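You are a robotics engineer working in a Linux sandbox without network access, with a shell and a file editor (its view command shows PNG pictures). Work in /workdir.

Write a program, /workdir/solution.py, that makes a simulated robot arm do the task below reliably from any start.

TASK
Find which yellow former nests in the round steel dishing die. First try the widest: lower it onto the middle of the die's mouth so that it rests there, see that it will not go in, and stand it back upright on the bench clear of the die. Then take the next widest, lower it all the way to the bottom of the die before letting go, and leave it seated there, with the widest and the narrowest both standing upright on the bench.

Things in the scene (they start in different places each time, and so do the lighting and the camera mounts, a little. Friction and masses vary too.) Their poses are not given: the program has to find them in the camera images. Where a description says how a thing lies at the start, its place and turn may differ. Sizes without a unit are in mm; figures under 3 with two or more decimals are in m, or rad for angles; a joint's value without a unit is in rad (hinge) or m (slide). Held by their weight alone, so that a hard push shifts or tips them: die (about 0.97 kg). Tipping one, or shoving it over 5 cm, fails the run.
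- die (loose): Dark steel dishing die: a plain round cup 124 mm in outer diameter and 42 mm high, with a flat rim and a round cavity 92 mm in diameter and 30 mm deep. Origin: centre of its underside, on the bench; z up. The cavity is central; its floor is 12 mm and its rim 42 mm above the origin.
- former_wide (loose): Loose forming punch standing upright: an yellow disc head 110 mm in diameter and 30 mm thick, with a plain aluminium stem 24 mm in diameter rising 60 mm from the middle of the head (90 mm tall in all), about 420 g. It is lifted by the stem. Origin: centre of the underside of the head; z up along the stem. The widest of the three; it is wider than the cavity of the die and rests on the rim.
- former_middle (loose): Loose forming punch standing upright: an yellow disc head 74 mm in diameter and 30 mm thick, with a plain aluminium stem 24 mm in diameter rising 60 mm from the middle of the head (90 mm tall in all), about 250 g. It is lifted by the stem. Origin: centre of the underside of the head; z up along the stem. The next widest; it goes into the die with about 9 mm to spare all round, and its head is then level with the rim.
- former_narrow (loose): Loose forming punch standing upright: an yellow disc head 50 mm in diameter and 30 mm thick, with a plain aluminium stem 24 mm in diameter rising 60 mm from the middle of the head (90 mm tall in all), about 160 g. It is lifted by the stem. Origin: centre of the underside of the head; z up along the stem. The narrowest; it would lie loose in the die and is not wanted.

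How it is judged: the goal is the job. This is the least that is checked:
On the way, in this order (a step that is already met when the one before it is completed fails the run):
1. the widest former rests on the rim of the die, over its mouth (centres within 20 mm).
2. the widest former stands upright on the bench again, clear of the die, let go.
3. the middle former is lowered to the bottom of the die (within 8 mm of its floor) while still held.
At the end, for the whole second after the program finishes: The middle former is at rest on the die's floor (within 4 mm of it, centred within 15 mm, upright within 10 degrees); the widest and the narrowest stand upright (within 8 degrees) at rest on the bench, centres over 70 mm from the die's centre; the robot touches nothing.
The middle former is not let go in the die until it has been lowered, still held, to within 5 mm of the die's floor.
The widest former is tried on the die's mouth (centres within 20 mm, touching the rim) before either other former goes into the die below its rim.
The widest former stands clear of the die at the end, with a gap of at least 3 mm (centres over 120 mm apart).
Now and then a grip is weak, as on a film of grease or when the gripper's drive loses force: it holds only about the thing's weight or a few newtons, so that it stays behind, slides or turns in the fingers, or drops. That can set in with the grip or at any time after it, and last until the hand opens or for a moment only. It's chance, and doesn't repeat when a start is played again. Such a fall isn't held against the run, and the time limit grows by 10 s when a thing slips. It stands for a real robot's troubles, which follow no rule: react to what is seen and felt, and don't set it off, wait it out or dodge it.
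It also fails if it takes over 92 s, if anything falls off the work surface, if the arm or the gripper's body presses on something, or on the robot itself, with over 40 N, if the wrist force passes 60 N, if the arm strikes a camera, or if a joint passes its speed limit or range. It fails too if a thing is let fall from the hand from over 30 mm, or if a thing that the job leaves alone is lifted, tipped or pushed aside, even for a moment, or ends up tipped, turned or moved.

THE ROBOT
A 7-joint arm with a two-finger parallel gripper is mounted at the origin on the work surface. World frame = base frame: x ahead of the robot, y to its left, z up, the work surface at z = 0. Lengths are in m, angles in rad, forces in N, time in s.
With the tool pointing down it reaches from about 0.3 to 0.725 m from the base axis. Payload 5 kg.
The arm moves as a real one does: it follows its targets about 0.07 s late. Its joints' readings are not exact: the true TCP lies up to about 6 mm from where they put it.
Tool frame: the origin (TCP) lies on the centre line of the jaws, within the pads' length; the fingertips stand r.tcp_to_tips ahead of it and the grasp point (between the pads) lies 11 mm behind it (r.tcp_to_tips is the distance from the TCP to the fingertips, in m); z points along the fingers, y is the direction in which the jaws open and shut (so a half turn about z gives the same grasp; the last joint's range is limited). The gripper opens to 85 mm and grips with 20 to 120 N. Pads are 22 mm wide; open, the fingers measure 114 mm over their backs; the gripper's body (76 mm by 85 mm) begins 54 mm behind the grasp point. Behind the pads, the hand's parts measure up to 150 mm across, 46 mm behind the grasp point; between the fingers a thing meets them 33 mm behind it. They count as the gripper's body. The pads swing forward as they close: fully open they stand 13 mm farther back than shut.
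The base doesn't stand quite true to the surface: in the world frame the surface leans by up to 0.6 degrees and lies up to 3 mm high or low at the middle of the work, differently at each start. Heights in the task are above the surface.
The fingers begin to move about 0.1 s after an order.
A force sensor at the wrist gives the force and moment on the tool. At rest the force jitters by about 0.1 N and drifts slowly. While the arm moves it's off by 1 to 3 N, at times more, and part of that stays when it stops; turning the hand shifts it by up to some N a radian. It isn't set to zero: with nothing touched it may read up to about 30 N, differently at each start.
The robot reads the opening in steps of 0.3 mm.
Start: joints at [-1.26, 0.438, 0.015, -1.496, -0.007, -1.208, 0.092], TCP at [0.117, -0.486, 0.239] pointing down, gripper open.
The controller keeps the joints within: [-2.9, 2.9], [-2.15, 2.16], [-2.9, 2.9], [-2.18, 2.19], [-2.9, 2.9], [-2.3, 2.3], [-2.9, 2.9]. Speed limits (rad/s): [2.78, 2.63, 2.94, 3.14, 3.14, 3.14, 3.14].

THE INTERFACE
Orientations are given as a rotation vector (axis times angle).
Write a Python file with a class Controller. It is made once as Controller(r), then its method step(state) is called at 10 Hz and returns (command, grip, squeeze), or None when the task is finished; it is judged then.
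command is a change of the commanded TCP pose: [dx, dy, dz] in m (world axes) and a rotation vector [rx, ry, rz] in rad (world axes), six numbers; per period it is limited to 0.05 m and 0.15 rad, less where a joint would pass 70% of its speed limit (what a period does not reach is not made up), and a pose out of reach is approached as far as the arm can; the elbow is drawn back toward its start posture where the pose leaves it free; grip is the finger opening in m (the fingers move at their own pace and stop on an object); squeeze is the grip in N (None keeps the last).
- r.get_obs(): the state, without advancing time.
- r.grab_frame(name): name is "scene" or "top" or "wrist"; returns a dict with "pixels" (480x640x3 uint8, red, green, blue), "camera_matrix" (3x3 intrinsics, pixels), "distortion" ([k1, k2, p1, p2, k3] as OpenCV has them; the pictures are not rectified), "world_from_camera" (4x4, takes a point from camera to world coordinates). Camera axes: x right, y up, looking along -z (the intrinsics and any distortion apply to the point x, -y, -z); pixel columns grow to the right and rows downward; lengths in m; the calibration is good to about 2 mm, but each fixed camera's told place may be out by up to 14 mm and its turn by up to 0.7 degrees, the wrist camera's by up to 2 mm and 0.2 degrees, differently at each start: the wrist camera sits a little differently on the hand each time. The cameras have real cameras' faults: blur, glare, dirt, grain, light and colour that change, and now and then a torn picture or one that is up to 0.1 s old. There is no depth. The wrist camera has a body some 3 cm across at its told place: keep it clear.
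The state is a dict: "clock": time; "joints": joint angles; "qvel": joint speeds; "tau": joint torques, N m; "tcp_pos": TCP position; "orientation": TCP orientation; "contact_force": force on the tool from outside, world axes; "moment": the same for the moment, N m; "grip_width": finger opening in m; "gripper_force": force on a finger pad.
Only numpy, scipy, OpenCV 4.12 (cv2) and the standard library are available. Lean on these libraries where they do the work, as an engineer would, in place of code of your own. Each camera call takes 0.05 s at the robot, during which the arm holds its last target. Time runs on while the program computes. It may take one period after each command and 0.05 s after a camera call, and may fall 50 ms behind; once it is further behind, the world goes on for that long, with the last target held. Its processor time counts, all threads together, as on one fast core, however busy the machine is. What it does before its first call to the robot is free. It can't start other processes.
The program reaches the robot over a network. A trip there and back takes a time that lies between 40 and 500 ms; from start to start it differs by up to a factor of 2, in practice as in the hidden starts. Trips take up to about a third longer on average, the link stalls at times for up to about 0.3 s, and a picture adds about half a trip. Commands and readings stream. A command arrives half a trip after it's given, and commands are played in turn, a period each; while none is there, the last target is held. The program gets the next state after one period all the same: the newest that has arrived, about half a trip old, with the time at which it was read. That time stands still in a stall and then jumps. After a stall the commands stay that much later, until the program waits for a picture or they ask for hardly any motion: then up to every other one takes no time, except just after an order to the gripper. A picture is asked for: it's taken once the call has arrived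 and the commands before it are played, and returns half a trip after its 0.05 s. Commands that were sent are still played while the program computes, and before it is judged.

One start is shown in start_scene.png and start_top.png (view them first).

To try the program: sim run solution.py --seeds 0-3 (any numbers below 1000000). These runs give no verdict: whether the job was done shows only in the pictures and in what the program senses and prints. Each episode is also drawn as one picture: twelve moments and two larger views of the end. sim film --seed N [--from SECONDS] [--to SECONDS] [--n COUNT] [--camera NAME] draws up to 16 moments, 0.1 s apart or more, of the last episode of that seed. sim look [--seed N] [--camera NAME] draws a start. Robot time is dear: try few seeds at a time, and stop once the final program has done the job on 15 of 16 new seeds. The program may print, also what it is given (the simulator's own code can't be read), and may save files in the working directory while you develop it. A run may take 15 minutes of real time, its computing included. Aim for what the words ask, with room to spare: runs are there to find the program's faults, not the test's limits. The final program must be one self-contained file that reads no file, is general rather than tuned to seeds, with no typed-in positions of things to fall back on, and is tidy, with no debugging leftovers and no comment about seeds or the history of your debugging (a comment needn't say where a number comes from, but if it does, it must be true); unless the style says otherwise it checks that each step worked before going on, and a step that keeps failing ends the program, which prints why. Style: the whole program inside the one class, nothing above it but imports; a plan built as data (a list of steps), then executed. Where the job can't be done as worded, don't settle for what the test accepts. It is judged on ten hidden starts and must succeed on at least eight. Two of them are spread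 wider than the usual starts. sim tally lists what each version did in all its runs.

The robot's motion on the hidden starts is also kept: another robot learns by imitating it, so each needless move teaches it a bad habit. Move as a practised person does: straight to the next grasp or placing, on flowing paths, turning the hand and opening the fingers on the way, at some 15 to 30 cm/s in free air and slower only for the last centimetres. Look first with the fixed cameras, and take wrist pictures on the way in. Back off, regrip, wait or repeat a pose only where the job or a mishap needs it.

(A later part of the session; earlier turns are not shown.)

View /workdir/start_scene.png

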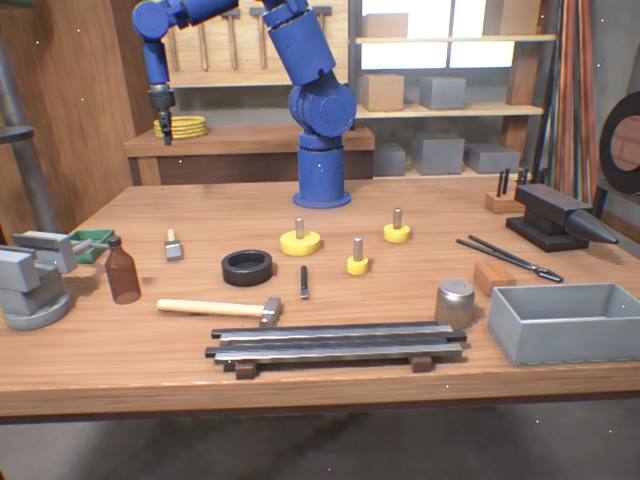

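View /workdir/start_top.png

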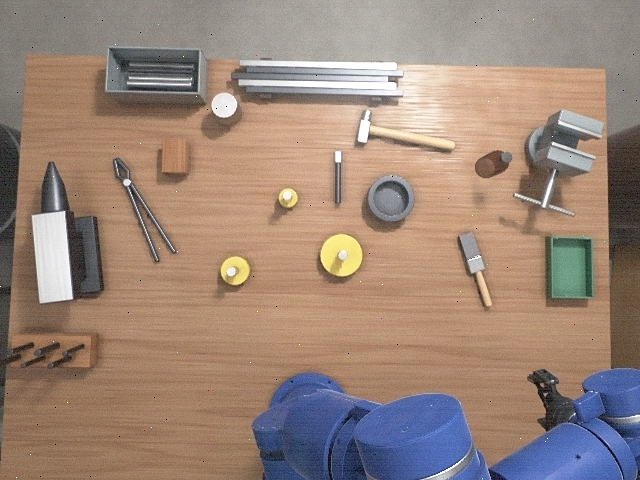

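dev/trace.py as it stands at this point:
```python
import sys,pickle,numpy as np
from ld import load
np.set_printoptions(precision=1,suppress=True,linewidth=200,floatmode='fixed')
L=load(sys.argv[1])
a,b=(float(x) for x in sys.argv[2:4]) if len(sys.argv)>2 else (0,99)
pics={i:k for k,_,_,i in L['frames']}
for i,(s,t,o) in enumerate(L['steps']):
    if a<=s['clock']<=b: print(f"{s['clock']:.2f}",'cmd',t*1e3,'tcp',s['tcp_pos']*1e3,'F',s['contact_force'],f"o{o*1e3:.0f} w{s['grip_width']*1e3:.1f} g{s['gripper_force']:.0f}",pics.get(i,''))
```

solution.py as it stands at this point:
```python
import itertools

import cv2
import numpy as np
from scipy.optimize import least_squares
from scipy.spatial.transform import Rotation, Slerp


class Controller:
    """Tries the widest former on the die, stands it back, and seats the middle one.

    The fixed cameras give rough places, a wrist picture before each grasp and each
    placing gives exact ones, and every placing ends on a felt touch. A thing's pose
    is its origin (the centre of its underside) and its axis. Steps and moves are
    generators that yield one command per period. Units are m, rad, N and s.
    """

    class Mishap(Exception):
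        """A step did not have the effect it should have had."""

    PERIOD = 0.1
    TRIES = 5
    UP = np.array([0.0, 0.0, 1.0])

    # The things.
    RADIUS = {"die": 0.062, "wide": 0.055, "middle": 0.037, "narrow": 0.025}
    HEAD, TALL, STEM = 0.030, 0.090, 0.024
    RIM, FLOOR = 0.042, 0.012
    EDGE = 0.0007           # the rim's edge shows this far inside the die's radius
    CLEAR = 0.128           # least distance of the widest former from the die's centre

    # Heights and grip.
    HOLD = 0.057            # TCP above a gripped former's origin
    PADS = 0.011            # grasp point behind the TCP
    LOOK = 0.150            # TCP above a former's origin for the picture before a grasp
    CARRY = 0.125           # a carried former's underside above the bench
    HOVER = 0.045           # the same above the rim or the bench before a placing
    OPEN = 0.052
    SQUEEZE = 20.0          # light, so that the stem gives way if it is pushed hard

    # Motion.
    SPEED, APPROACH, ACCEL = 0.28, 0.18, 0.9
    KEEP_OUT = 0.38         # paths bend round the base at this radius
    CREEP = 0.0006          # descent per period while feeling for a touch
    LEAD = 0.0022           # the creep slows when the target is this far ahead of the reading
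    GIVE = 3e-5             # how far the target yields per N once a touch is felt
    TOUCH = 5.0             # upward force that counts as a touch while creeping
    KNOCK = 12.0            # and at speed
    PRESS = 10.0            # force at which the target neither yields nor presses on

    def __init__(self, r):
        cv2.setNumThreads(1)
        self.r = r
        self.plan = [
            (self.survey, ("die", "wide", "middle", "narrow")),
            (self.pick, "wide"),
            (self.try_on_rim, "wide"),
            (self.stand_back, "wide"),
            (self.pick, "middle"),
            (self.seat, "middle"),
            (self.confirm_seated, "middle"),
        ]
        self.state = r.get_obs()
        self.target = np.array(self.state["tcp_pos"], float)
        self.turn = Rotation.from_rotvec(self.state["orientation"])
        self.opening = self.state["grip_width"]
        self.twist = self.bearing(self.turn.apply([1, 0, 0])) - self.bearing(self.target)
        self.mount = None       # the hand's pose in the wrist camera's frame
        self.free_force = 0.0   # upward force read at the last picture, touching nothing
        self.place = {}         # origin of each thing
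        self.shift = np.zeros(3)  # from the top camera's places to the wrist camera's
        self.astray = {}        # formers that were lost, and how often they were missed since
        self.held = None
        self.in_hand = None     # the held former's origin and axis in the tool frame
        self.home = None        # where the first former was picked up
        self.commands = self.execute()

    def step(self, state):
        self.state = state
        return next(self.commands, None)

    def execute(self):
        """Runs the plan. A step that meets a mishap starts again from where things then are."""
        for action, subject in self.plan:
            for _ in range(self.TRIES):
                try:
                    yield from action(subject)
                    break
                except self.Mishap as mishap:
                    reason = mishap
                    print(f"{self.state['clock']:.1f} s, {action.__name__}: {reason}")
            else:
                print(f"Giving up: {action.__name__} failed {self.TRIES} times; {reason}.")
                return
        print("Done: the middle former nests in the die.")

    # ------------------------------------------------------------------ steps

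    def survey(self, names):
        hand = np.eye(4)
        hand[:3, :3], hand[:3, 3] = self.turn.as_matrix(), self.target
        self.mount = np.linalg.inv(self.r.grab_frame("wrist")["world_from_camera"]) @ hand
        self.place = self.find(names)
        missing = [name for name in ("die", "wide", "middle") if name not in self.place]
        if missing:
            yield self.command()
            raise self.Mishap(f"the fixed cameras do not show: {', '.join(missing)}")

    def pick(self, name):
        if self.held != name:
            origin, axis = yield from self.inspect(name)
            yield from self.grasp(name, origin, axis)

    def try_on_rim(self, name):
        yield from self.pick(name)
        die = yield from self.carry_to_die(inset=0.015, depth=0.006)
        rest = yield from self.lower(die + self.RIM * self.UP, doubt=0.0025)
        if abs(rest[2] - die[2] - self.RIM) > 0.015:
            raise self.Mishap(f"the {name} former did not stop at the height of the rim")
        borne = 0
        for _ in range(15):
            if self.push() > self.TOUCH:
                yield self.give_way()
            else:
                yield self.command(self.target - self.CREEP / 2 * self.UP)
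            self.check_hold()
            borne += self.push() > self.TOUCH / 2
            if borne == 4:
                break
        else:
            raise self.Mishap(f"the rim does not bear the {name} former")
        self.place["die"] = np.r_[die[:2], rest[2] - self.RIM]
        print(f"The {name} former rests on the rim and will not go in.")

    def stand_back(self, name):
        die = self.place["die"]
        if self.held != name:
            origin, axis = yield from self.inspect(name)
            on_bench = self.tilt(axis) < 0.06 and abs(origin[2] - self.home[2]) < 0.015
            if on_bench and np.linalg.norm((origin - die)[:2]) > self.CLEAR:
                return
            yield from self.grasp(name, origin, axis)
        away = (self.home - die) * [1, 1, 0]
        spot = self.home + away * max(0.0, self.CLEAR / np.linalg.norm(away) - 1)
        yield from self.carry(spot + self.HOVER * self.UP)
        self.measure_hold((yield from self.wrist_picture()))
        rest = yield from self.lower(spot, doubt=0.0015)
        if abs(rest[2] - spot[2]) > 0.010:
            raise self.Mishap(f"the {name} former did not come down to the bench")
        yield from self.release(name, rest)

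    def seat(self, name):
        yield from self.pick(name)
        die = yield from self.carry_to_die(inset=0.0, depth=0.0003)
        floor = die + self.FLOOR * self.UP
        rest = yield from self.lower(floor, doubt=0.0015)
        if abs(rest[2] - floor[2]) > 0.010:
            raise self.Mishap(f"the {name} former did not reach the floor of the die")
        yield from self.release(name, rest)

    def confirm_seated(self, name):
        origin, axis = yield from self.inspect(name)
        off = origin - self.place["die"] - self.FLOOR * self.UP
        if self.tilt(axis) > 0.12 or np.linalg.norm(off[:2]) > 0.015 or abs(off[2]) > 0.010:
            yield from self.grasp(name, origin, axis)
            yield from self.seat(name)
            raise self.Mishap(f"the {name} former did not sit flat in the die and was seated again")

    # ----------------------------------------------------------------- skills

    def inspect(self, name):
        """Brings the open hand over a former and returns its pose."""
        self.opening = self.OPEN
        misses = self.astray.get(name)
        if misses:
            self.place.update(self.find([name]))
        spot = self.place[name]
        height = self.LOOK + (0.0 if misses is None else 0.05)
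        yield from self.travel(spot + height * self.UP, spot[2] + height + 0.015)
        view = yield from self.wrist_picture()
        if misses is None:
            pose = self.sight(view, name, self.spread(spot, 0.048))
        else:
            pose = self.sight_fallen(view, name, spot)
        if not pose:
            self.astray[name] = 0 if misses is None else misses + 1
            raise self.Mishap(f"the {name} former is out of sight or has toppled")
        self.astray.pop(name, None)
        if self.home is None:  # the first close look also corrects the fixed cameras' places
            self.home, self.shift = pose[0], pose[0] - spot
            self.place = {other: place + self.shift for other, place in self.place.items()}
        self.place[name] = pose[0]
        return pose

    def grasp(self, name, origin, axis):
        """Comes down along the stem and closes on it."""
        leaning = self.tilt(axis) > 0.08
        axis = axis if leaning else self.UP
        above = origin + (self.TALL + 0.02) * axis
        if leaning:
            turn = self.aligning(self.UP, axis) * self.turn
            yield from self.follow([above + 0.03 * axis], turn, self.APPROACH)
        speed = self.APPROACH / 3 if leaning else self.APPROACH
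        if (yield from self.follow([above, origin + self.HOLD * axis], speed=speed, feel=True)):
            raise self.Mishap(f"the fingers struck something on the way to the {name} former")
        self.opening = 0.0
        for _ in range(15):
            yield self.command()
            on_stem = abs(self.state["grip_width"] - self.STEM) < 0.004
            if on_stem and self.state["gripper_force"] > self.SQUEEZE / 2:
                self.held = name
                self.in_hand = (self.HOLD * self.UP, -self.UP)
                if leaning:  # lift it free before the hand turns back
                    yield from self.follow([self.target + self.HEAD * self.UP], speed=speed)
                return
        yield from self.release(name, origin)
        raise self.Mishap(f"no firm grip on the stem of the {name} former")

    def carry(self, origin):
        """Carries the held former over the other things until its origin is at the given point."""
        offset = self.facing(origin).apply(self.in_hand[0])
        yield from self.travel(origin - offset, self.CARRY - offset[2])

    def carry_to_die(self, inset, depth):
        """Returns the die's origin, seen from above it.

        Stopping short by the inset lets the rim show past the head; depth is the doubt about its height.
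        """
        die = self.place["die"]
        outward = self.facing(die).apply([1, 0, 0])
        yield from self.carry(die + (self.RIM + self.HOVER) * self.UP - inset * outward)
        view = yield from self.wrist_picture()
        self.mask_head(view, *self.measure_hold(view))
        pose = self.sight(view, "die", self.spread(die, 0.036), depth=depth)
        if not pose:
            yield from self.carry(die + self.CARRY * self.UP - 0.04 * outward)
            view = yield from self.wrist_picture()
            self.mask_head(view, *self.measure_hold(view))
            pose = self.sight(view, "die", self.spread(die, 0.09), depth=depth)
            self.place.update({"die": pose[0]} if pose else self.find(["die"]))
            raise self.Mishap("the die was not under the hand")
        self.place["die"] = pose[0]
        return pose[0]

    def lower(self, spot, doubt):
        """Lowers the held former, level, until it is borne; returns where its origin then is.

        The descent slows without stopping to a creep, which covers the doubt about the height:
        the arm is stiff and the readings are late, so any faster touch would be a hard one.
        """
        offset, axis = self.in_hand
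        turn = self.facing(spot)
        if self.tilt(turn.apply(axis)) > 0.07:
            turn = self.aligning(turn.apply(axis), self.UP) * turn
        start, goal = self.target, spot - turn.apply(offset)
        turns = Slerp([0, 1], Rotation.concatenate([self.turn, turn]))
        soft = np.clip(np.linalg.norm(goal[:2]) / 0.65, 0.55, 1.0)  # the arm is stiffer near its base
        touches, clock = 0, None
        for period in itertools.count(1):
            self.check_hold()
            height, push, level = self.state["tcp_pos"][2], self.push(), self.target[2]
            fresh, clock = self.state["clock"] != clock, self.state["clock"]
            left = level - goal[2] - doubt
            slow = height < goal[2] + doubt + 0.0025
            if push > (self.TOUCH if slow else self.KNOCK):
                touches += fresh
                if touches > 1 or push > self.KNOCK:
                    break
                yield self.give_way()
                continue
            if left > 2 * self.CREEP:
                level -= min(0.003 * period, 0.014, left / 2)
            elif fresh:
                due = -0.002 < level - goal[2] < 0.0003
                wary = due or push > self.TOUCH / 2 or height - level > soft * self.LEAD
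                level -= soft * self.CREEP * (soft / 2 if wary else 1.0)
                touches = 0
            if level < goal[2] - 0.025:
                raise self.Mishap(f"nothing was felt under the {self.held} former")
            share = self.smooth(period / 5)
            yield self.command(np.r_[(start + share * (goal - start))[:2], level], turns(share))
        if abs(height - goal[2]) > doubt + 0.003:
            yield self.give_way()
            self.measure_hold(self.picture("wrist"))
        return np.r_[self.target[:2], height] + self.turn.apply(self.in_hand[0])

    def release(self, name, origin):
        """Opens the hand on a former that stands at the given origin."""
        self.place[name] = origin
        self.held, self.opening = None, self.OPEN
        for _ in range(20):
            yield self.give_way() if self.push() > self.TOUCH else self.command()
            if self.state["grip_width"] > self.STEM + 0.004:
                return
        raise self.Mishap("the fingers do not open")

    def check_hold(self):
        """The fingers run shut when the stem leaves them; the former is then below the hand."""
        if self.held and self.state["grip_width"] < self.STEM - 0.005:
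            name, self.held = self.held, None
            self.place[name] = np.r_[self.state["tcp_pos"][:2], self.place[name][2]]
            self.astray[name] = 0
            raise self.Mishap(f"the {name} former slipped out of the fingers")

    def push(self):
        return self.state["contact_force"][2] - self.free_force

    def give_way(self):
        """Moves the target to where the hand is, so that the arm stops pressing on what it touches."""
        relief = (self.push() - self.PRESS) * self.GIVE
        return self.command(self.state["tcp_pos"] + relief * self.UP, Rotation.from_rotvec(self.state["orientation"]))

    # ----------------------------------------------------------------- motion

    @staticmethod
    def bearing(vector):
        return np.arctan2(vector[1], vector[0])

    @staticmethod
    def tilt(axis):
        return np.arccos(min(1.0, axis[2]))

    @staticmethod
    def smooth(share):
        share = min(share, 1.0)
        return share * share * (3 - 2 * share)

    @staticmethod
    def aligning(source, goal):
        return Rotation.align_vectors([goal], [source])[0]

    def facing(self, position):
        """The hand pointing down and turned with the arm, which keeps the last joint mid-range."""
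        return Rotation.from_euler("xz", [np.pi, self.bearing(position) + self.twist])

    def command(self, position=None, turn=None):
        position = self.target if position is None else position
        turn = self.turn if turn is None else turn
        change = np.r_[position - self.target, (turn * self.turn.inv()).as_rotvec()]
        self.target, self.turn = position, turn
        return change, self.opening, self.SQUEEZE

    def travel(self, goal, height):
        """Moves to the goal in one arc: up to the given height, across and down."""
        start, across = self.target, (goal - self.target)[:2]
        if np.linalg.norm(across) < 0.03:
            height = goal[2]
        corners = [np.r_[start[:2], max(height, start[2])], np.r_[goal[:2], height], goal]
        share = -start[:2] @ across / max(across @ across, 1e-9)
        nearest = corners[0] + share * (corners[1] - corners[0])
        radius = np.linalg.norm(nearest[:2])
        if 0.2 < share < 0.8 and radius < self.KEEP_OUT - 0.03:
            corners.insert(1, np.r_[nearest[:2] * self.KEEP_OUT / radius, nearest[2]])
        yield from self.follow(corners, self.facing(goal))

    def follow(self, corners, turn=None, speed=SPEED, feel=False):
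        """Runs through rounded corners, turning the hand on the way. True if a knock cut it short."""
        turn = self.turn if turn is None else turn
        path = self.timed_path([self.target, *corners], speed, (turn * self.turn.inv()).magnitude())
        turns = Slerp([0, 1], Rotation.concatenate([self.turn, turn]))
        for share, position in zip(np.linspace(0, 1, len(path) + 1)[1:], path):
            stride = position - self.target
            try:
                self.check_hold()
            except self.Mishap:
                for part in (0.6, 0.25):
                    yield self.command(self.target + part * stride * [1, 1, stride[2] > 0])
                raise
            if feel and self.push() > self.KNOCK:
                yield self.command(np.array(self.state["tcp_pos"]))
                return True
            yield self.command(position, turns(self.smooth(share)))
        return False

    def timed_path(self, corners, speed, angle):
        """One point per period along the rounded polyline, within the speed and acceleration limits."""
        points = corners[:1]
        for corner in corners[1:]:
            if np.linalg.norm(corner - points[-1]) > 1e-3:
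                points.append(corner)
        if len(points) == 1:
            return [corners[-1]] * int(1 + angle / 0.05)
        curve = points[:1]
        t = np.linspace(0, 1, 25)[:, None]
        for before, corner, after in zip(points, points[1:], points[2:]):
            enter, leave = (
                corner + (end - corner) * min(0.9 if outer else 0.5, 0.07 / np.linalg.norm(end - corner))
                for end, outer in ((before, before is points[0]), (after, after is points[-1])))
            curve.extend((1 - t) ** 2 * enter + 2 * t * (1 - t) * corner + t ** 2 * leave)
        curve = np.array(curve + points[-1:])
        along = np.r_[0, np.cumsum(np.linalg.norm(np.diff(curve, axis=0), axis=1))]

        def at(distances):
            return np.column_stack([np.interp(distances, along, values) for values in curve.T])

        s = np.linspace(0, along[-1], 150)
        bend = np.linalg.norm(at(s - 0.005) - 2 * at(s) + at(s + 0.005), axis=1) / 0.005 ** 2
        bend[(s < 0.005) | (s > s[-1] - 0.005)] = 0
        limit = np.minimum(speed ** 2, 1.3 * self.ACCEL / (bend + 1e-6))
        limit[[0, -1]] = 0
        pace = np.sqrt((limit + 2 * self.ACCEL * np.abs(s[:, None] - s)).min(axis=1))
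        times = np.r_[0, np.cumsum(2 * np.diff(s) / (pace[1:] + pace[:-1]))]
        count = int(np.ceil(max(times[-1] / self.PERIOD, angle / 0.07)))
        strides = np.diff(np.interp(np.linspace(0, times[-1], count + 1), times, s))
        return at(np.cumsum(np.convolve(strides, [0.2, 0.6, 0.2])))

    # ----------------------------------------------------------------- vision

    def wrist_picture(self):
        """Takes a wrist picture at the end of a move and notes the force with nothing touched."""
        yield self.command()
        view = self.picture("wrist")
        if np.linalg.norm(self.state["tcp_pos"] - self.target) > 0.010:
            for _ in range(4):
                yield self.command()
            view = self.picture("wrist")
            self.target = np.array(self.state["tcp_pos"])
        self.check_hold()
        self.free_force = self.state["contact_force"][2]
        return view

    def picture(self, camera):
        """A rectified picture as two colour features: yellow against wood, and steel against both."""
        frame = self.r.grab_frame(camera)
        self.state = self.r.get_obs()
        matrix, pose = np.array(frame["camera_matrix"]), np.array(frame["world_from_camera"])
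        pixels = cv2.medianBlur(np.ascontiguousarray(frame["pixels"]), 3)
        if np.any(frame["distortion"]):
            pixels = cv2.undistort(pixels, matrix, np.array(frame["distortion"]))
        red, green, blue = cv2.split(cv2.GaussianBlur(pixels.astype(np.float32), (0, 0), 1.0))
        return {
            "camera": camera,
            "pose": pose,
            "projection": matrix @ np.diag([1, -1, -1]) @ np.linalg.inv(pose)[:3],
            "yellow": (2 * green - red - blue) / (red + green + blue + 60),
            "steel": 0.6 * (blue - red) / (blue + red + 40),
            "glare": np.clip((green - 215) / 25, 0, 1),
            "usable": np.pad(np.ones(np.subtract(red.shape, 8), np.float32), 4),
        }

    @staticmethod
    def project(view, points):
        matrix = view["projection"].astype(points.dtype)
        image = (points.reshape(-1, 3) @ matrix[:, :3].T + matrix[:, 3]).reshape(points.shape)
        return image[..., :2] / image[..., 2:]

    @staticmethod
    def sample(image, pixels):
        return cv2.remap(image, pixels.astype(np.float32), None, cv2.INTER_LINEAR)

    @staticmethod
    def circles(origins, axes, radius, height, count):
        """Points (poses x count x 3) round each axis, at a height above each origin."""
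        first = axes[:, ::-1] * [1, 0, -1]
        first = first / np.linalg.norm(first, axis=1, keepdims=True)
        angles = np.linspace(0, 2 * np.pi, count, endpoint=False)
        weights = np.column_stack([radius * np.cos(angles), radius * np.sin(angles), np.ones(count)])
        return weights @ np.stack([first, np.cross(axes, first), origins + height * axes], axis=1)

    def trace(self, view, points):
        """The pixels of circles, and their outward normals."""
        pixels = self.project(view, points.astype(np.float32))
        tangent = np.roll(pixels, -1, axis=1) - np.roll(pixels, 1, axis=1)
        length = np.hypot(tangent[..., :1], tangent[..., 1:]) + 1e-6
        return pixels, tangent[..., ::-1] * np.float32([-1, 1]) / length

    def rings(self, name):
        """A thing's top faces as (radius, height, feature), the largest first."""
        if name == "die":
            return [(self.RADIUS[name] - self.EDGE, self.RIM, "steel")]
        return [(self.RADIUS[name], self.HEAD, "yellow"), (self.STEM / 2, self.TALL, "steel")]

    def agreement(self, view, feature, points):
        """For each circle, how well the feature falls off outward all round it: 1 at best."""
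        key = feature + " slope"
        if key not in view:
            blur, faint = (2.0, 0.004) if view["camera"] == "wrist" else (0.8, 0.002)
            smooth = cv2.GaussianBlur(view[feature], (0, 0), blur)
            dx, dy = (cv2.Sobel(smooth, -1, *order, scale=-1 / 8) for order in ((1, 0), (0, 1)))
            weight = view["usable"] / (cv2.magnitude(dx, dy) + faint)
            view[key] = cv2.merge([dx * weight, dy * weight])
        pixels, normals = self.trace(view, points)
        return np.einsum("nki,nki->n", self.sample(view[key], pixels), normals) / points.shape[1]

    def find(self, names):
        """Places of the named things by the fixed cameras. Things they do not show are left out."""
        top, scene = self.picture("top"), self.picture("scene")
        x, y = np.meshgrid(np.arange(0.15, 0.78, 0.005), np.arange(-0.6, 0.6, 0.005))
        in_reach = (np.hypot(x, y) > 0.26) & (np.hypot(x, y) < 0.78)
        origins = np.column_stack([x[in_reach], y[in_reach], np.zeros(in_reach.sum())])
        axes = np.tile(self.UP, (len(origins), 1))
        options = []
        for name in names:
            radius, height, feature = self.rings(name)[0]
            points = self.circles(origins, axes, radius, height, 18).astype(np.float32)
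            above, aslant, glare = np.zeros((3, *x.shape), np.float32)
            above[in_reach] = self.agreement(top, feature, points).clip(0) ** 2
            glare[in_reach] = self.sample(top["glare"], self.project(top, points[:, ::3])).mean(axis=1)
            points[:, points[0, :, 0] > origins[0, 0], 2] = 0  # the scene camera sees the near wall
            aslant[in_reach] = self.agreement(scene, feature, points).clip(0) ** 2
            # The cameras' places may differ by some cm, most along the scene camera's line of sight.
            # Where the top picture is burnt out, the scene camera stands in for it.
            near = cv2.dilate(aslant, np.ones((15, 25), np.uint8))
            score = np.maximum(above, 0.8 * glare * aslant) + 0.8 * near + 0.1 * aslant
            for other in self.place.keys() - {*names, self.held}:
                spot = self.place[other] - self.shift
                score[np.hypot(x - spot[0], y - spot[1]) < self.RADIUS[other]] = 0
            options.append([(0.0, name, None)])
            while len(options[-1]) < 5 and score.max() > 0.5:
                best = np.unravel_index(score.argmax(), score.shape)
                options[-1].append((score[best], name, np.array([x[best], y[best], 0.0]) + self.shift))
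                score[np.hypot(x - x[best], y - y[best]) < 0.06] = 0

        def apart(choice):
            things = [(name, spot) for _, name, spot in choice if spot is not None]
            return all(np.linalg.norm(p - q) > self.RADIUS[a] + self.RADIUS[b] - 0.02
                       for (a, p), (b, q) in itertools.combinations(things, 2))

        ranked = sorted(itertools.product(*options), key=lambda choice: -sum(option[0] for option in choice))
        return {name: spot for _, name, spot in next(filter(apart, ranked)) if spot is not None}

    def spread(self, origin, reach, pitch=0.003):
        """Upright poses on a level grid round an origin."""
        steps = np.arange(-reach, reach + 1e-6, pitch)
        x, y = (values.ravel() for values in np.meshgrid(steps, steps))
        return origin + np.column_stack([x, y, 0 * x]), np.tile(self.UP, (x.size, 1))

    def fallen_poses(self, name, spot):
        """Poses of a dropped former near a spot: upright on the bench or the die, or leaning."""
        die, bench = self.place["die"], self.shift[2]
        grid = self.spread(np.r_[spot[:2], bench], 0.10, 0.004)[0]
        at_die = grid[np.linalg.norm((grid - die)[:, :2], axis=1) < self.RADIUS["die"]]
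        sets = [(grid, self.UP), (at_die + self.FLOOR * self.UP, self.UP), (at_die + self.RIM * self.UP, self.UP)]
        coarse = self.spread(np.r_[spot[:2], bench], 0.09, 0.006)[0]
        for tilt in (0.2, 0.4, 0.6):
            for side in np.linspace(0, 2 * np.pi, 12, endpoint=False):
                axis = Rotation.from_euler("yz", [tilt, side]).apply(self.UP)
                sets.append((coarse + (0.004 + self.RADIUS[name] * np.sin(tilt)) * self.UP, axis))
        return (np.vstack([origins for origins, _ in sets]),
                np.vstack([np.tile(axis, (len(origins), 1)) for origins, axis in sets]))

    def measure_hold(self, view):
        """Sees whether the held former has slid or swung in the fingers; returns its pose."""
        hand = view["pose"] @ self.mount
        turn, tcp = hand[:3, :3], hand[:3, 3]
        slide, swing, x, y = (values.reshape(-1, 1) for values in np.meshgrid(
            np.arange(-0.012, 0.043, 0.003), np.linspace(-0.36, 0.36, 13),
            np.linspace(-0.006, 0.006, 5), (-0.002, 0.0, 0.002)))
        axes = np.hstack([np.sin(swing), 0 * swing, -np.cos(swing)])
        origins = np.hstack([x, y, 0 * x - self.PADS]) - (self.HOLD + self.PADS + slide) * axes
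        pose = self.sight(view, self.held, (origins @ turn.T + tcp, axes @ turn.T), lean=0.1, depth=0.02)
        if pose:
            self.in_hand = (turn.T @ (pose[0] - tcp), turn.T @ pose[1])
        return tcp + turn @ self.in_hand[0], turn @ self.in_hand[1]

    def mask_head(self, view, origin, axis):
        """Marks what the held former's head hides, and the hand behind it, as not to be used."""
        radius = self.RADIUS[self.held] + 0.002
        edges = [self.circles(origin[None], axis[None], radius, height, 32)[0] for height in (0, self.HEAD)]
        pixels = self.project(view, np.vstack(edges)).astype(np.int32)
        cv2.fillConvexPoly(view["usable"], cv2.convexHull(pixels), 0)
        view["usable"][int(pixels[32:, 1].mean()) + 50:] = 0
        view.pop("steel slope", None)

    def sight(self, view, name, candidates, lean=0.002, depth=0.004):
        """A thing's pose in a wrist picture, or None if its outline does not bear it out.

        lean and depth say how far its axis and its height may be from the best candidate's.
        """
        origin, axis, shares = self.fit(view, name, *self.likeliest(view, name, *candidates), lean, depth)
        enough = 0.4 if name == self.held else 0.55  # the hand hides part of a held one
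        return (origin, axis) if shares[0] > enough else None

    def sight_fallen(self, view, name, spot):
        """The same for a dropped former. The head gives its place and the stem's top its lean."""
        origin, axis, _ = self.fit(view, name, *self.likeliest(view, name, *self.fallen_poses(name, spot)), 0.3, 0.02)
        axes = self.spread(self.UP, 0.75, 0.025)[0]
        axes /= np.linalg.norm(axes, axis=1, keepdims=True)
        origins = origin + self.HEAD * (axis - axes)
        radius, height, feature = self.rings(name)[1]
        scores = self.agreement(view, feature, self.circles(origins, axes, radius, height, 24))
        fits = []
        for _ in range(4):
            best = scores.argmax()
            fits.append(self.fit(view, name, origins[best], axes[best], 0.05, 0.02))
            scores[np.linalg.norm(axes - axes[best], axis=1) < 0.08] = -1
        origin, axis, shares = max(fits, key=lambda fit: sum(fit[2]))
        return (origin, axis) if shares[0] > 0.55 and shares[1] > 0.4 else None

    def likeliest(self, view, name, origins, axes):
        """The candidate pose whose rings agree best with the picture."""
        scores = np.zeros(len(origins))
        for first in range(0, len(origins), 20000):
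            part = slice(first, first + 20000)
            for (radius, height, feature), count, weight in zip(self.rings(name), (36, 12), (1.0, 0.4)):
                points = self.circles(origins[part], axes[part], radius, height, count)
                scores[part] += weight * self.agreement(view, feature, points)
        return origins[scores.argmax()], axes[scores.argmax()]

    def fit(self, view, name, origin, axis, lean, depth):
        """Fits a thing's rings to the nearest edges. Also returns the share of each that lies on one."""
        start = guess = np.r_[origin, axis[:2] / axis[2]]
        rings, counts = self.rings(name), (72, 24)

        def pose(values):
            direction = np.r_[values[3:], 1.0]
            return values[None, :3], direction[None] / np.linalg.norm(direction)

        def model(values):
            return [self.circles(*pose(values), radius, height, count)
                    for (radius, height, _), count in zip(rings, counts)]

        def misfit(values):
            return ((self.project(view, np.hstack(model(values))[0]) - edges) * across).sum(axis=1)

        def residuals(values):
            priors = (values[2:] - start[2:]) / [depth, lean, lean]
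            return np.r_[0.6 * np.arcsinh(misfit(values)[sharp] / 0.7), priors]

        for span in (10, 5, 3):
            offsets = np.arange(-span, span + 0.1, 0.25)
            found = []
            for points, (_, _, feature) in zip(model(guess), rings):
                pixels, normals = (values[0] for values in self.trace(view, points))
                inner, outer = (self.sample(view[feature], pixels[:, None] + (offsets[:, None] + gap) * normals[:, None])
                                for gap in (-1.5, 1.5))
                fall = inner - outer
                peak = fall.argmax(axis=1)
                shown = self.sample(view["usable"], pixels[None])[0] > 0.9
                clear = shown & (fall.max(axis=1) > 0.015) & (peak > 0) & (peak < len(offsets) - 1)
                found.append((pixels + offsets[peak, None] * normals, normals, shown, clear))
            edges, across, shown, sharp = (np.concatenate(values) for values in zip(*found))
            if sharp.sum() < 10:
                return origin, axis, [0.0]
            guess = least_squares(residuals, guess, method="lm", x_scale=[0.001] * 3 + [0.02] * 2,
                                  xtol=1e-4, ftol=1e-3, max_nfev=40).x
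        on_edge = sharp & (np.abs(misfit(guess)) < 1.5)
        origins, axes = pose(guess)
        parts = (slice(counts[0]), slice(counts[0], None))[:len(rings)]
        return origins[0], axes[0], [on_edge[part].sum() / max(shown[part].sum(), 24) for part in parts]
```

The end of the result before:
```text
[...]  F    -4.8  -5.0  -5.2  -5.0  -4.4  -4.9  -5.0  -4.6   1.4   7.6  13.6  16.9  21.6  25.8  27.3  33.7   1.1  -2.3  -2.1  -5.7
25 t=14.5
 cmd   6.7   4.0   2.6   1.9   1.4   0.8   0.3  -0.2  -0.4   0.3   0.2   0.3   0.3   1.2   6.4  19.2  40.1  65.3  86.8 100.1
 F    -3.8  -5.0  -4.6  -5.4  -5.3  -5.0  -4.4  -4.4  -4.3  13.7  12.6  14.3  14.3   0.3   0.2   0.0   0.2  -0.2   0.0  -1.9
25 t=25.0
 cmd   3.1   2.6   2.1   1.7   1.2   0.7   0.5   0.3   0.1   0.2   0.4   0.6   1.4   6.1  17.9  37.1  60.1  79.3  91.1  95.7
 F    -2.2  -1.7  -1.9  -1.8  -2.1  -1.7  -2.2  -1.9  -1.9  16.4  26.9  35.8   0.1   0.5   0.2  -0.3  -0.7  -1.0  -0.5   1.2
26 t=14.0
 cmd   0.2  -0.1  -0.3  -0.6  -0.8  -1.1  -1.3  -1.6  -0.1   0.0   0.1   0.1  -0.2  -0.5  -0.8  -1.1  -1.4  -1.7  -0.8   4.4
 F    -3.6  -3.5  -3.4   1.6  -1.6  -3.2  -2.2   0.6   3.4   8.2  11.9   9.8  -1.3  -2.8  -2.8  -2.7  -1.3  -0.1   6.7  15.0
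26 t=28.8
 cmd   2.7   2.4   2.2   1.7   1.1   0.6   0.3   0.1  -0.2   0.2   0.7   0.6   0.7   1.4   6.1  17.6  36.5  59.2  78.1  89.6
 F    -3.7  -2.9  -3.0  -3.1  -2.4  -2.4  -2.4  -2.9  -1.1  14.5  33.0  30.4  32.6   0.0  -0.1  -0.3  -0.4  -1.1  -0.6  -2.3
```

```bash
cd /workdir; python3 dev/trace.py 24 5.6 7.3; echo; python3 dev/trace.py 24 9.8 11.4; echo; python3 dev/trace.py 26 5.0 6.5
python3 - <<'E'
s=open('solution.py').read()
def rep(a,b):
    global s
    assert a in s,a
    s=s.replace(a,b)
rep('''    def give_way(self):
        """Moves the target to where the hand is, so that the arm stops pressing on what it touches."""
        relief = (self.push() - self.PRESS) * self.GIVE
''','''    def give_way(self, press=PRESS):
        """Moves the target to where the hand is, and a little up if it presses harder than it should."""
        relief = (self.push() - press) * self.GIVE
''')
rep("yield self.give_way() if self.push()","yield self.give_way(press=0.0) if self.push()")
rep("PRESS = 10.0            # force at which the target neither yields nor presses on","PRESS = 22.0            # force aimed at while a held former rests on something")
rep('''        borne = 0
        for _ in range(15):''','''        borne = 0
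        for _ in range(25):''')
rep("borne += self.push() > self.TOUCH / 2","borne = borne + 1 if self.push() > self.TOUCH / 2 else 0")
rep("if borne == 4:","if borne == 5:")
open('solution.py','w').write(s)
E
```

```text
5.66 cmd [621.0 145.2  52.2] tcp [620.7 144.9  52.8] F [ 5.7 -4.6 -0.8] o0 w51.9 g0 
5.76 cmd [621.0 145.2  52.2] tcp [620.0 144.6  51.8] F [ 6.1 -4.4 -0.3] o0 w51.9 g0 
5.87 cmd [621.0 145.2  52.2] tcp [619.0 144.5  51.7] F [ 5.6 -4.2 -0.5] o0 w41.2 g0 
5.97 cmd [621.0 145.2  52.2] tcp [618.5 144.4  51.9] F [ 6.0 -4.7 -0.9] o0 w26.2 g0 
6.07 cmd [621.0 145.2  53.1] tcp [619.7 144.6  52.8] F [ 5.8 -4.3 -5.9] o0 w23.4 g23 
6.15 cmd [621.0 145.2  58.2] tcp [620.3 144.7  52.9] F [ 5.8 -4.3 -5.2] o0 w23.4 g23 
6.27 cmd [621.0 145.2  71.0] tcp [620.4 144.7  52.6] F [ 5.7 -4.4 -5.6] o0 w23.4 g23 
6.37 cmd [621.0 145.2  91.8] tcp [621.1 145.2  53.3] F [ 5.8 -4.3 -5.5] o0 w23.4 g23 
6.47 cmd [620.9 145.1 117.7] tcp [620.9 145.6  55.7] F [ 6.0 -5.5 -7.9] o0 w23.4 g23 
6.48 cmd [618.4 141.0 144.0] tcp [620.1 145.3  56.7] F [ 5.7 -5.5 -7.1] o0 w23.4 g23 
6.48 cmd [611.2 129.6 165.3] tcp [620.1 145.3  56.7] F [ 5.7 -5.5 -7.1] o0 w23.4 g23 
6.77 cmd [599.6 110.9 177.9] tcp [624.7 145.8  95.4] F [ 5.9 -3.2 -0.7] o0 w21.2 g20 
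6.86 cmd [591.2  97.5 180.3] tcp [619.8 144.2  96.9] F [ 4.6 -4.9 -1.0] o0 w17.8 g0 
6.95 cmd [587.7  91.9 181.3] tcp [615.9 143.6 113.6] F [ 4.4 -4.8 -3.3] o0 w3.1 g0 
7.07 cmd [587.7  91.9 182.2] tcp [615.7 141.1 146.8] F [ 6.4 -2.7 -2.3] o52 w0.0 g0 
7.16 cmd [587.7  92.0 187.1] tcp [612.0 133.4 168.7] F [ 6.3 -2.8  0.4] o52 w0.0 g0 
7.26 cmd [589.2  94.4 197.9] tcp [599.8 114.1 181.1] F [ 3.6 -3.7 -0.3] o52 w0.0 g0 

9.87 cmd [616.4 147.6  51.8] tcp [615.8 146.4  56.7] F [ 5.4 -5.2 -0.9] o0 w51.9 g0 
9.95 cmd [616.4 147.6  51.8] tcp [615.7 146.3  51.9] F [ 5.8 -4.8 -1.9] o0 w51.9 g0 
10.05 cmd [616.4 147.6  51.8] tcp [615.7 146.8  51.2] F [ 5.8 -4.1 -1.0] o0 w51.9 g0 
10.17 cmd [616.4 147.6  51.8] tcp [615.4 146.8  51.3] F [ 5.7 -4.3 -0.9] o0 w40.0 g0 
10.27 cmd [616.4 147.6  51.8] tcp [615.2 146.9  51.3] F [ 6.8 -2.6 -0.2] o0 w25.1 g0 
10.34 cmd [616.4 147.6  52.6] tcp [615.1 146.8  51.4] F [ 7.9 -3.5  3.4] o0 w23.4 g22 
10.47 cmd [616.4 147.6  57.8] tcp [614.8 146.7  51.4] F [ 6.9 -4.0  0.4] o0 w23.4 g22 
10.57 cmd [616.4 147.6  70.6] tcp [615.1 146.9  51.7] F [ 5.4 -4.7 -2.9] o0 w23.4 g21 
10.67 cmd [616.4 147.6  91.3] tcp [616.4 147.6  52.7] F [ 5.2 -4.9 -2.9] o0 w23.4 g21 
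10.77 cmd [616.4 147.5 117.3] tcp [615.5 147.5  56.0] F [ 6.8 -3.9 -4.0] o0 w23.4 g21 
10.86 cmd [614.0 143.6 143.6] tcp [614.1 147.0  68.1] F [ 5.9 -4.3 -3.4] o0 w23.4 g20 
10.97 cmd [607.0 132.2 165.0] tcp [615.2 147.1  93.6] F [ 6.6 -5.1 -3.1] o0 w22.3 g20 
11.07 cmd [600.2 121.0 172.7] tcp [618.5 147.9 118.8] F [ 7.2 -2.9  1.6] o0 w7.3 g0 
11.17 cmd [597.3 116.3 175.9] tcp [614.3 146.2 139.0] F [ 6.8 -3.4 -0.1] o0 w0.0 g0 
11.27 cmd [597.3 116.3 176.6] tcp [610.6 140.7 161.5] F [ 5.5 -3.2 -0.5] o52 w0.0 g0 
11.36 cmd [597.3 116.3 181.2] tcp [607.0 129.6 175.5] F [ 6.3 -3.7  0.6] o52 w0.0 g0 

5.09 cmd [479.4 -86.8  54.5] tcp [478.7 -86.8  54.0] F [-2.6 -6.0  5.9] o0 w51.9 g0 
5.19 cmd [479.4 -86.8  54.5] tcp [477.7 -86.8  54.1] F [-2.5 -6.1  5.8] o0 w40.0 g0 
5.28 cmd [479.4 -86.8  54.5] tcp [476.9 -87.0  54.3] F [-2.7 -5.5  6.0] o0 w26.2 g0 
5.38 cmd [479.4 -86.8  55.4] tcp [477.7 -87.1  55.0] F [-2.6 -6.6  3.0] o0 w23.4 g22 
5.49 cmd [479.4 -86.8  60.5] tcp [479.6 -87.2  56.0] F [-2.2 -6.1  3.0] o0 w23.4 g22 
5.57 cmd [479.4 -86.8  73.4] tcp [479.9 -87.2  55.8] F [-2.9 -5.8  2.3] o0 w23.4 g22 
5.68 cmd [479.4 -86.8  94.3] tcp [480.8 -87.0  56.2] F [-1.6 -6.2  2.7] o0 w23.4 g22 
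5.79 cmd [479.4 -87.1 120.4] tcp [477.4 -86.7  59.3] F [-4.0 -5.4  1.5] o0 w23.4 g22 
5.88 cmd [479.7 -92.6 146.4] tcp [475.9 -86.6  69.2] F [-3.9 -4.2  1.6] o0 w23.4 g22 
5.96 cmd [ 480.5 -106.9  166.8] tcp [476.3 -86.7  86.8] F [-3.0 -5.7  3.5] o0 w23.4 g22 
6.06 cmd [ 481.8 -129.4  178.6] tcp [478.3 -87.2 113.7] F [-2.8 -5.5  2.6] o0 w23.4 g21 
6.19 cmd [ 482.7 -145.4  180.6] tcp [480.8 -91.5 148.4] F [-2.1 -4.0  4.7] o0 w12.7 g0 
6.28 cmd [ 483.0 -152.0  181.5] tcp [ 483.7 -103.1  168.0] F [-3.0 -5.7  5.2] o0 w0.3 g0 
6.39 cmd [ 483.0 -152.0  182.3] tcp [ 486.7 -127.3  181.8] F [-2.4 -9.2  6.8] o52 w0.0 g0 
6.48 cmd [ 483.0 -151.9  187.4] tcp [ 486.9 -144.9  185.6] F [-2.0 -6.4  6.2] o52 w0.0 g0
```

```bash
cd /workdir; sed -n 1,345p solution.py; awk 'length>120' solution.py; python3 -m pyflakes solution.py 2>&1 | head
```

```text
import itertools

import cv2
import numpy as np
from scipy.optimize import least_squares
from scipy.spatial.transform import Rotation, Slerp


class Controller:
    """Tries the widest former on the die, stands it back, and seats the middle one.

    The fixed cameras give rough places, a wrist picture before each grasp and each
    placing gives exact ones, and every placing ends on a felt touch. A thing's pose
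    is its origin (the centre of its underside) and its axis. Steps and moves are
    generators that yield one command per period. Units are m, rad, N and s.
    """

    class Mishap(Exception):
        """A step did not have the effect it should have had."""

    PERIOD = 0.1
    TRIES = 5
    UP = np.array([0.0, 0.0, 1.0])

    # The things.
    RADIUS = {"die": 0.062, "wide": 0.055, "middle": 0.037, "narrow": 0.025}
    HEAD, TALL, STEM = 0.030, 0.090, 0.024
    RIM, FLOOR = 0.042, 0.012
    EDGE = 0.0007           # the rim's edge shows this far inside the die's radius
    CLEAR = 0.128           # least distance of the widest former from the die's centre

    # Heights and grip.
    HOLD = 0.057            # TCP above a gripped former's origin
    PADS = 0.011            # grasp point behind the TCP
    LOOK = 0.150            # TCP above a former's origin for the picture before a grasp
    CARRY = 0.125           # a carried former's underside above the bench
    HOVER = 0.045           # the same above the rim or the bench before a placing
    OPEN = 0.052
    SQUEEZE = 20.0          # light, so that the stem gives way if it is pushed hard

    # Motion.
    SPEED, APPROACH, ACCEL = 0.28, 0.18, 0.9
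    KEEP_OUT = 0.38         # paths bend round the base at this radius
    CREEP = 0.0006          # descent per period while feeling for a touch
    LEAD = 0.0022           # the creep slows when the target is this far ahead of the reading
    GIVE = 3e-5             # how far the target yields per N once a touch is felt
    TOUCH = 5.0             # upward force that counts as a touch while creeping
    KNOCK = 12.0            # and at speed
    PRESS = 22.0            # force aimed at while a held former rests on something

    def __init__(self, r):
        cv2.setNumThreads(1)
        self.r = r
        self.plan = [
            (self.survey, ("die", "wide", "middle", "narrow")),
            (self.pick, "wide"),
            (self.try_on_rim, "wide"),
            (self.stand_back, "wide"),
            (self.pick, "middle"),
            (self.seat, "middle"),
            (self.confirm_seated, "middle"),
        ]
        self.state = r.get_obs()
        self.target = np.array(self.state["tcp_pos"], float)
        self.turn = Rotation.from_rotvec(self.state["orientation"])
        self.opening = self.state["grip_width"]
        self.twist = self.bearing(self.turn.apply([1, 0, 0])) - self.bearing(self.target)
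        self.mount = None       # the hand's pose in the wrist camera's frame
        self.free_force = 0.0   # upward force read at the last picture, touching nothing
        self.place = {}         # origin of each thing
        self.shift = np.zeros(3)  # from the top camera's places to the wrist camera's
        self.astray = {}        # formers that were lost, and how often they were missed since
        self.held = None
        self.in_hand = None     # the held former's origin and axis in the tool frame
        self.home = None        # where the first former was picked up
        self.commands = self.execute()

    def step(self, state):
        self.state = state
        return next(self.commands, None)

    def execute(self):
        """Runs the plan. A step that meets a mishap starts again from where things then are."""
        for action, subject in self.plan:
            for _ in range(self.TRIES):
                try:
                    yield from action(subject)
                    break
                except self.Mishap as mishap:
                    reason = mishap
                    print(f"{self.state['clock']:.1f} s, {action.__name__}: {reason}")
            else:
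                print(f"Giving up: {action.__name__} failed {self.TRIES} times; {reason}.")
                return
        print("Done: the middle former nests in the die.")

    # ------------------------------------------------------------------ steps

    def survey(self, names):
        hand = np.eye(4)
        hand[:3, :3], hand[:3, 3] = self.turn.as_matrix(), self.target
        self.mount = np.linalg.inv(self.r.grab_frame("wrist")["world_from_camera"]) @ hand
        self.place = self.find(names)
        missing = [name for name in ("die", "wide", "middle") if name not in self.place]
        if missing:
            yield self.command()
            raise self.Mishap(f"the fixed cameras do not show: {', '.join(missing)}")

    def pick(self, name):
        if self.held != name:
            origin, axis = yield from self.inspect(name)
            yield from self.grasp(name, origin, axis)

    def try_on_rim(self, name):
        yield from self.pick(name)
        die = yield from self.carry_to_die(inset=0.015, depth=0.006)
        rest = yield from self.lower(die + self.RIM * self.UP, doubt=0.0025)
        if abs(rest[2] - die[2] - self.RIM) > 0.015:
            raise self.Mishap(f"the {name} former did not stop at the height of the rim")
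        borne = 0
        for _ in range(25):
            if self.push() > self.TOUCH:
                yield self.give_way()
            else:
                yield self.command(self.target - self.CREEP / 2 * self.UP)
            self.check_hold()
            borne = borne + 1 if self.push() > self.TOUCH / 2 else 0
            if borne == 5:
                break
        else:
            raise self.Mishap(f"the rim does not bear the {name} former")
        self.place["die"] = np.r_[die[:2], rest[2] - self.RIM]
        print(f"The {name} former rests on the rim and will not go in.")

    def stand_back(self, name):
        die = self.place["die"]
        if self.held != name:
            origin, axis = yield from self.inspect(name)
            on_bench = self.tilt(axis) < 0.06 and abs(origin[2] - self.home[2]) < 0.015
            if on_bench and np.linalg.norm((origin - die)[:2]) > self.CLEAR:
                return
            yield from self.grasp(name, origin, axis)
        away = (self.home - die) * [1, 1, 0]
        spot = self.home + away * max(0.0, self.CLEAR / np.linalg.norm(away) - 1)
        yield from self.carry(spot + self.HOVER * self.UP)
        self.measure_hold((yield from self.wrist_picture()))
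        rest = yield from self.lower(spot, doubt=0.0015)
        if abs(rest[2] - spot[2]) > 0.010:
            raise self.Mishap(f"the {name} former did not come down to the bench")
        yield from self.release(name, rest)

    def seat(self, name):
        yield from self.pick(name)
        die = yield from self.carry_to_die(inset=0.0, depth=0.0003)
        floor = die + self.FLOOR * self.UP
        rest = yield from self.lower(floor, doubt=0.0015)
        if abs(rest[2] - floor[2]) > 0.010:
            raise self.Mishap(f"the {name} former did not reach the floor of the die")
        yield from self.release(name, rest)

    def confirm_seated(self, name):
        origin, axis = yield from self.inspect(name)
        off = origin - self.place["die"] - self.FLOOR * self.UP
        if self.tilt(axis) > 0.12 or np.linalg.norm(off[:2]) > 0.015 or abs(off[2]) > 0.010:
            yield from self.grasp(name, origin, axis)
            yield from self.seat(name)
            raise self.Mishap(f"the {name} former did not sit flat in the die and was seated again")

    # ----------------------------------------------------------------- skills

    def inspect(self, name):
        """Brings the open hand over a former and returns its pose."""
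        self.opening = self.OPEN
        misses = self.astray.get(name)
        if misses:
            self.place.update(self.find([name]))
        spot = self.place[name]
        height = self.LOOK + (0.0 if misses is None else 0.05)
        yield from self.travel(spot + height * self.UP, spot[2] + height + 0.015)
        view = yield from self.wrist_picture()
        if misses is None:
            pose = self.sight(view, name, self.spread(spot, 0.048))
        else:
            pose = self.sight_fallen(view, name, spot)
        if not pose:
            self.astray[name] = 0 if misses is None else misses + 1
            raise self.Mishap(f"the {name} former is out of sight or has toppled")
        self.astray.pop(name, None)
        if self.home is None:  # the first close look also corrects the fixed cameras' places
            self.home, self.shift = pose[0], pose[0] - spot
            self.place = {other: place + self.shift for other, place in self.place.items()}
        self.place[name] = pose[0]
        return pose

    def grasp(self, name, origin, axis):
        """Comes down along the stem and closes on it."""
        leaning = self.tilt(axis) > 0.08
        axis = axis if leaning else self.UP
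        above = origin + (self.TALL + 0.02) * axis
        if leaning:
            turn = self.aligning(self.UP, axis) * self.turn
            yield from self.follow([above + 0.03 * axis], turn, self.APPROACH)
        speed = self.APPROACH / 3 if leaning else self.APPROACH
        if (yield from self.follow([above, origin + self.HOLD * axis], speed=speed, feel=True)):
            raise self.Mishap(f"the fingers struck something on the way to the {name} former")
        self.opening = 0.0
        for _ in range(15):
            yield self.command()
            on_stem = abs(self.state["grip_width"] - self.STEM) < 0.004
            if on_stem and self.state["gripper_force"] > self.SQUEEZE / 2:
                self.held = name
                self.in_hand = (self.HOLD * self.UP, -self.UP)
                if leaning:  # lift it free before the hand turns back
                    yield from self.follow([self.target + self.HEAD * self.UP], speed=speed)
                return
        yield from self.release(name, origin)
        raise self.Mishap(f"no firm grip on the stem of the {name} former")

    def carry(self, origin):
        """Carries the held former over the other things until its origin is at the given point."""
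        offset = self.facing(origin).apply(self.in_hand[0])
        yield from self.travel(origin - offset, self.CARRY - offset[2])

    def carry_to_die(self, inset, depth):
        """Returns the die's origin, seen from above it.

        Stopping short by the inset lets the rim show past the head; depth is the doubt about its height.
        """
        die = self.place["die"]
        outward = self.facing(die).apply([1, 0, 0])
        yield from self.carry(die + (self.RIM + self.HOVER) * self.UP - inset * outward)
        view = yield from self.wrist_picture()
        self.mask_head(view, *self.measure_hold(view))
        pose = self.sight(view, "die", self.spread(die, 0.036), depth=depth)
        if not pose:
            yield from self.carry(die + self.CARRY * self.UP - 0.04 * outward)
            view = yield from self.wrist_picture()
            self.mask_head(view, *self.measure_hold(view))
            pose = self.sight(view, "die", self.spread(die, 0.09), depth=depth)
            self.place.update({"die": pose[0]} if pose else self.find(["die"]))
            raise self.Mishap("the die was not under the hand")
        self.place["die"] = pose[0]
        return pose[0]

    def lower(self, spot, doubt):
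        """Lowers the held former, level, until it is borne; returns where its origin then is.

        The descent slows without stopping to a creep, which covers the doubt about the height:
        the arm is stiff and the readings are late, so any faster touch would be a hard one.
        """
        offset, axis = self.in_hand
        turn = self.facing(spot)
        if self.tilt(turn.apply(axis)) > 0.07:
            turn = self.aligning(turn.apply(axis), self.UP) * turn
        start, goal = self.target, spot - turn.apply(offset)
        turns = Slerp([0, 1], Rotation.concatenate([self.turn, turn]))
        soft = np.clip(np.linalg.norm(goal[:2]) / 0.65, 0.55, 1.0)  # the arm is stiffer near its base
        touches, clock = 0, None
        for period in itertools.count(1):
            self.check_hold()
            height, push, level = self.state["tcp_pos"][2], self.push(), self.target[2]
            fresh, clock = self.state["clock"] != clock, self.state["clock"]
            left = level - goal[2] - doubt
            slow = height < goal[2] + doubt + 0.0025
            if push > (self.TOUCH if slow else self.KNOCK):
                touches += fresh
                if touches > 1 or push > self.KNOCK:
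                    break
                yield self.give_way()
                continue
            if left > 2 * self.CREEP:
                level -= min(0.003 * period, 0.014, left / 2)
            elif fresh:
                due = -0.002 < level - goal[2] < 0.0003
                wary = due or push > self.TOUCH / 2 or height - level > soft * self.LEAD
                level -= soft * self.CREEP * (soft / 2 if wary else 1.0)
                touches = 0
            if level < goal[2] - 0.025:
                raise self.Mishap(f"nothing was felt under the {self.held} former")
            share = self.smooth(period / 5)
            yield self.command(np.r_[(start + share * (goal - start))[:2], level], turns(share))
        if abs(height - goal[2]) > doubt + 0.003:
            yield self.give_way()
            self.measure_hold(self.picture("wrist"))
        return np.r_[self.target[:2], height] + self.turn.apply(self.in_hand[0])

    def release(self, name, origin):
        """Opens the hand on a former that stands at the given origin."""
        self.place[name] = origin
        self.held, self.opening = None, self.OPEN
        for _ in range(20):
            yield self.give_way(press=0.0) if self.push() > self.TOUCH else self.command()
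            if self.state["grip_width"] > self.STEM + 0.004:
                return
        raise self.Mishap("the fingers do not open")

    def check_hold(self):
        """The fingers run shut when the stem leaves them; the former is then below the hand."""
        if self.held and self.state["grip_width"] < self.STEM - 0.005:
            name, self.held = self.held, None
            self.place[name] = np.r_[self.state["tcp_pos"][:2], self.place[name][2]]
            self.astray[name] = 0
            raise self.Mishap(f"the {name} former slipped out of the fingers")

    def push(self):
        return self.state["contact_force"][2] - self.free_force

    def give_way(self, press=PRESS):
        """Moves the target to where the hand is, and a little up if it presses harder than it should."""
        relief = (self.push() - press) * self.GIVE
        return self.command(self.state["tcp_pos"] + relief * self.UP, Rotation.from_rotvec(self.state["orientation"]))

    # ----------------------------------------------------------------- motion

    @staticmethod
    def bearing(vector):
        return np.arctan2(vector[1], vector[0])

    @staticmethod
    def tilt(axis):
        return np.arccos(min(1.0, axis[2]))

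    @staticmethod
    def smooth(share):
        share = min(share, 1.0)
        return share * share * (3 - 2 * share)

    @staticmethod
    def aligning(source, goal):
        return Rotation.align_vectors([goal], [source])[0]

    def facing(self, position):
        """The hand pointing down and turned with the arm, which keeps the last joint mid-range."""
        return Rotation.from_euler("xz", [np.pi, self.bearing(position) + self.twist])

    def command(self, position=None, turn=None):
        position = self.target if position is None else position
        turn = self.turn if turn is None else turn
        change = np.r_[position - self.target, (turn * self.turn.inv()).as_rotvec()]
        self.target, self.turn = position, turn
        return change, self.opening, self.SQUEEZE

    def travel(self, goal, height):
        """Moves to the goal in one arc: up to the given height, across and down."""
        start, across = self.target, (goal - self.target)[:2]
                inner, outer = (self.sample(view[feature], pixels[:, None] + (offsets[:, None] + gap) * normals[:, None])
```

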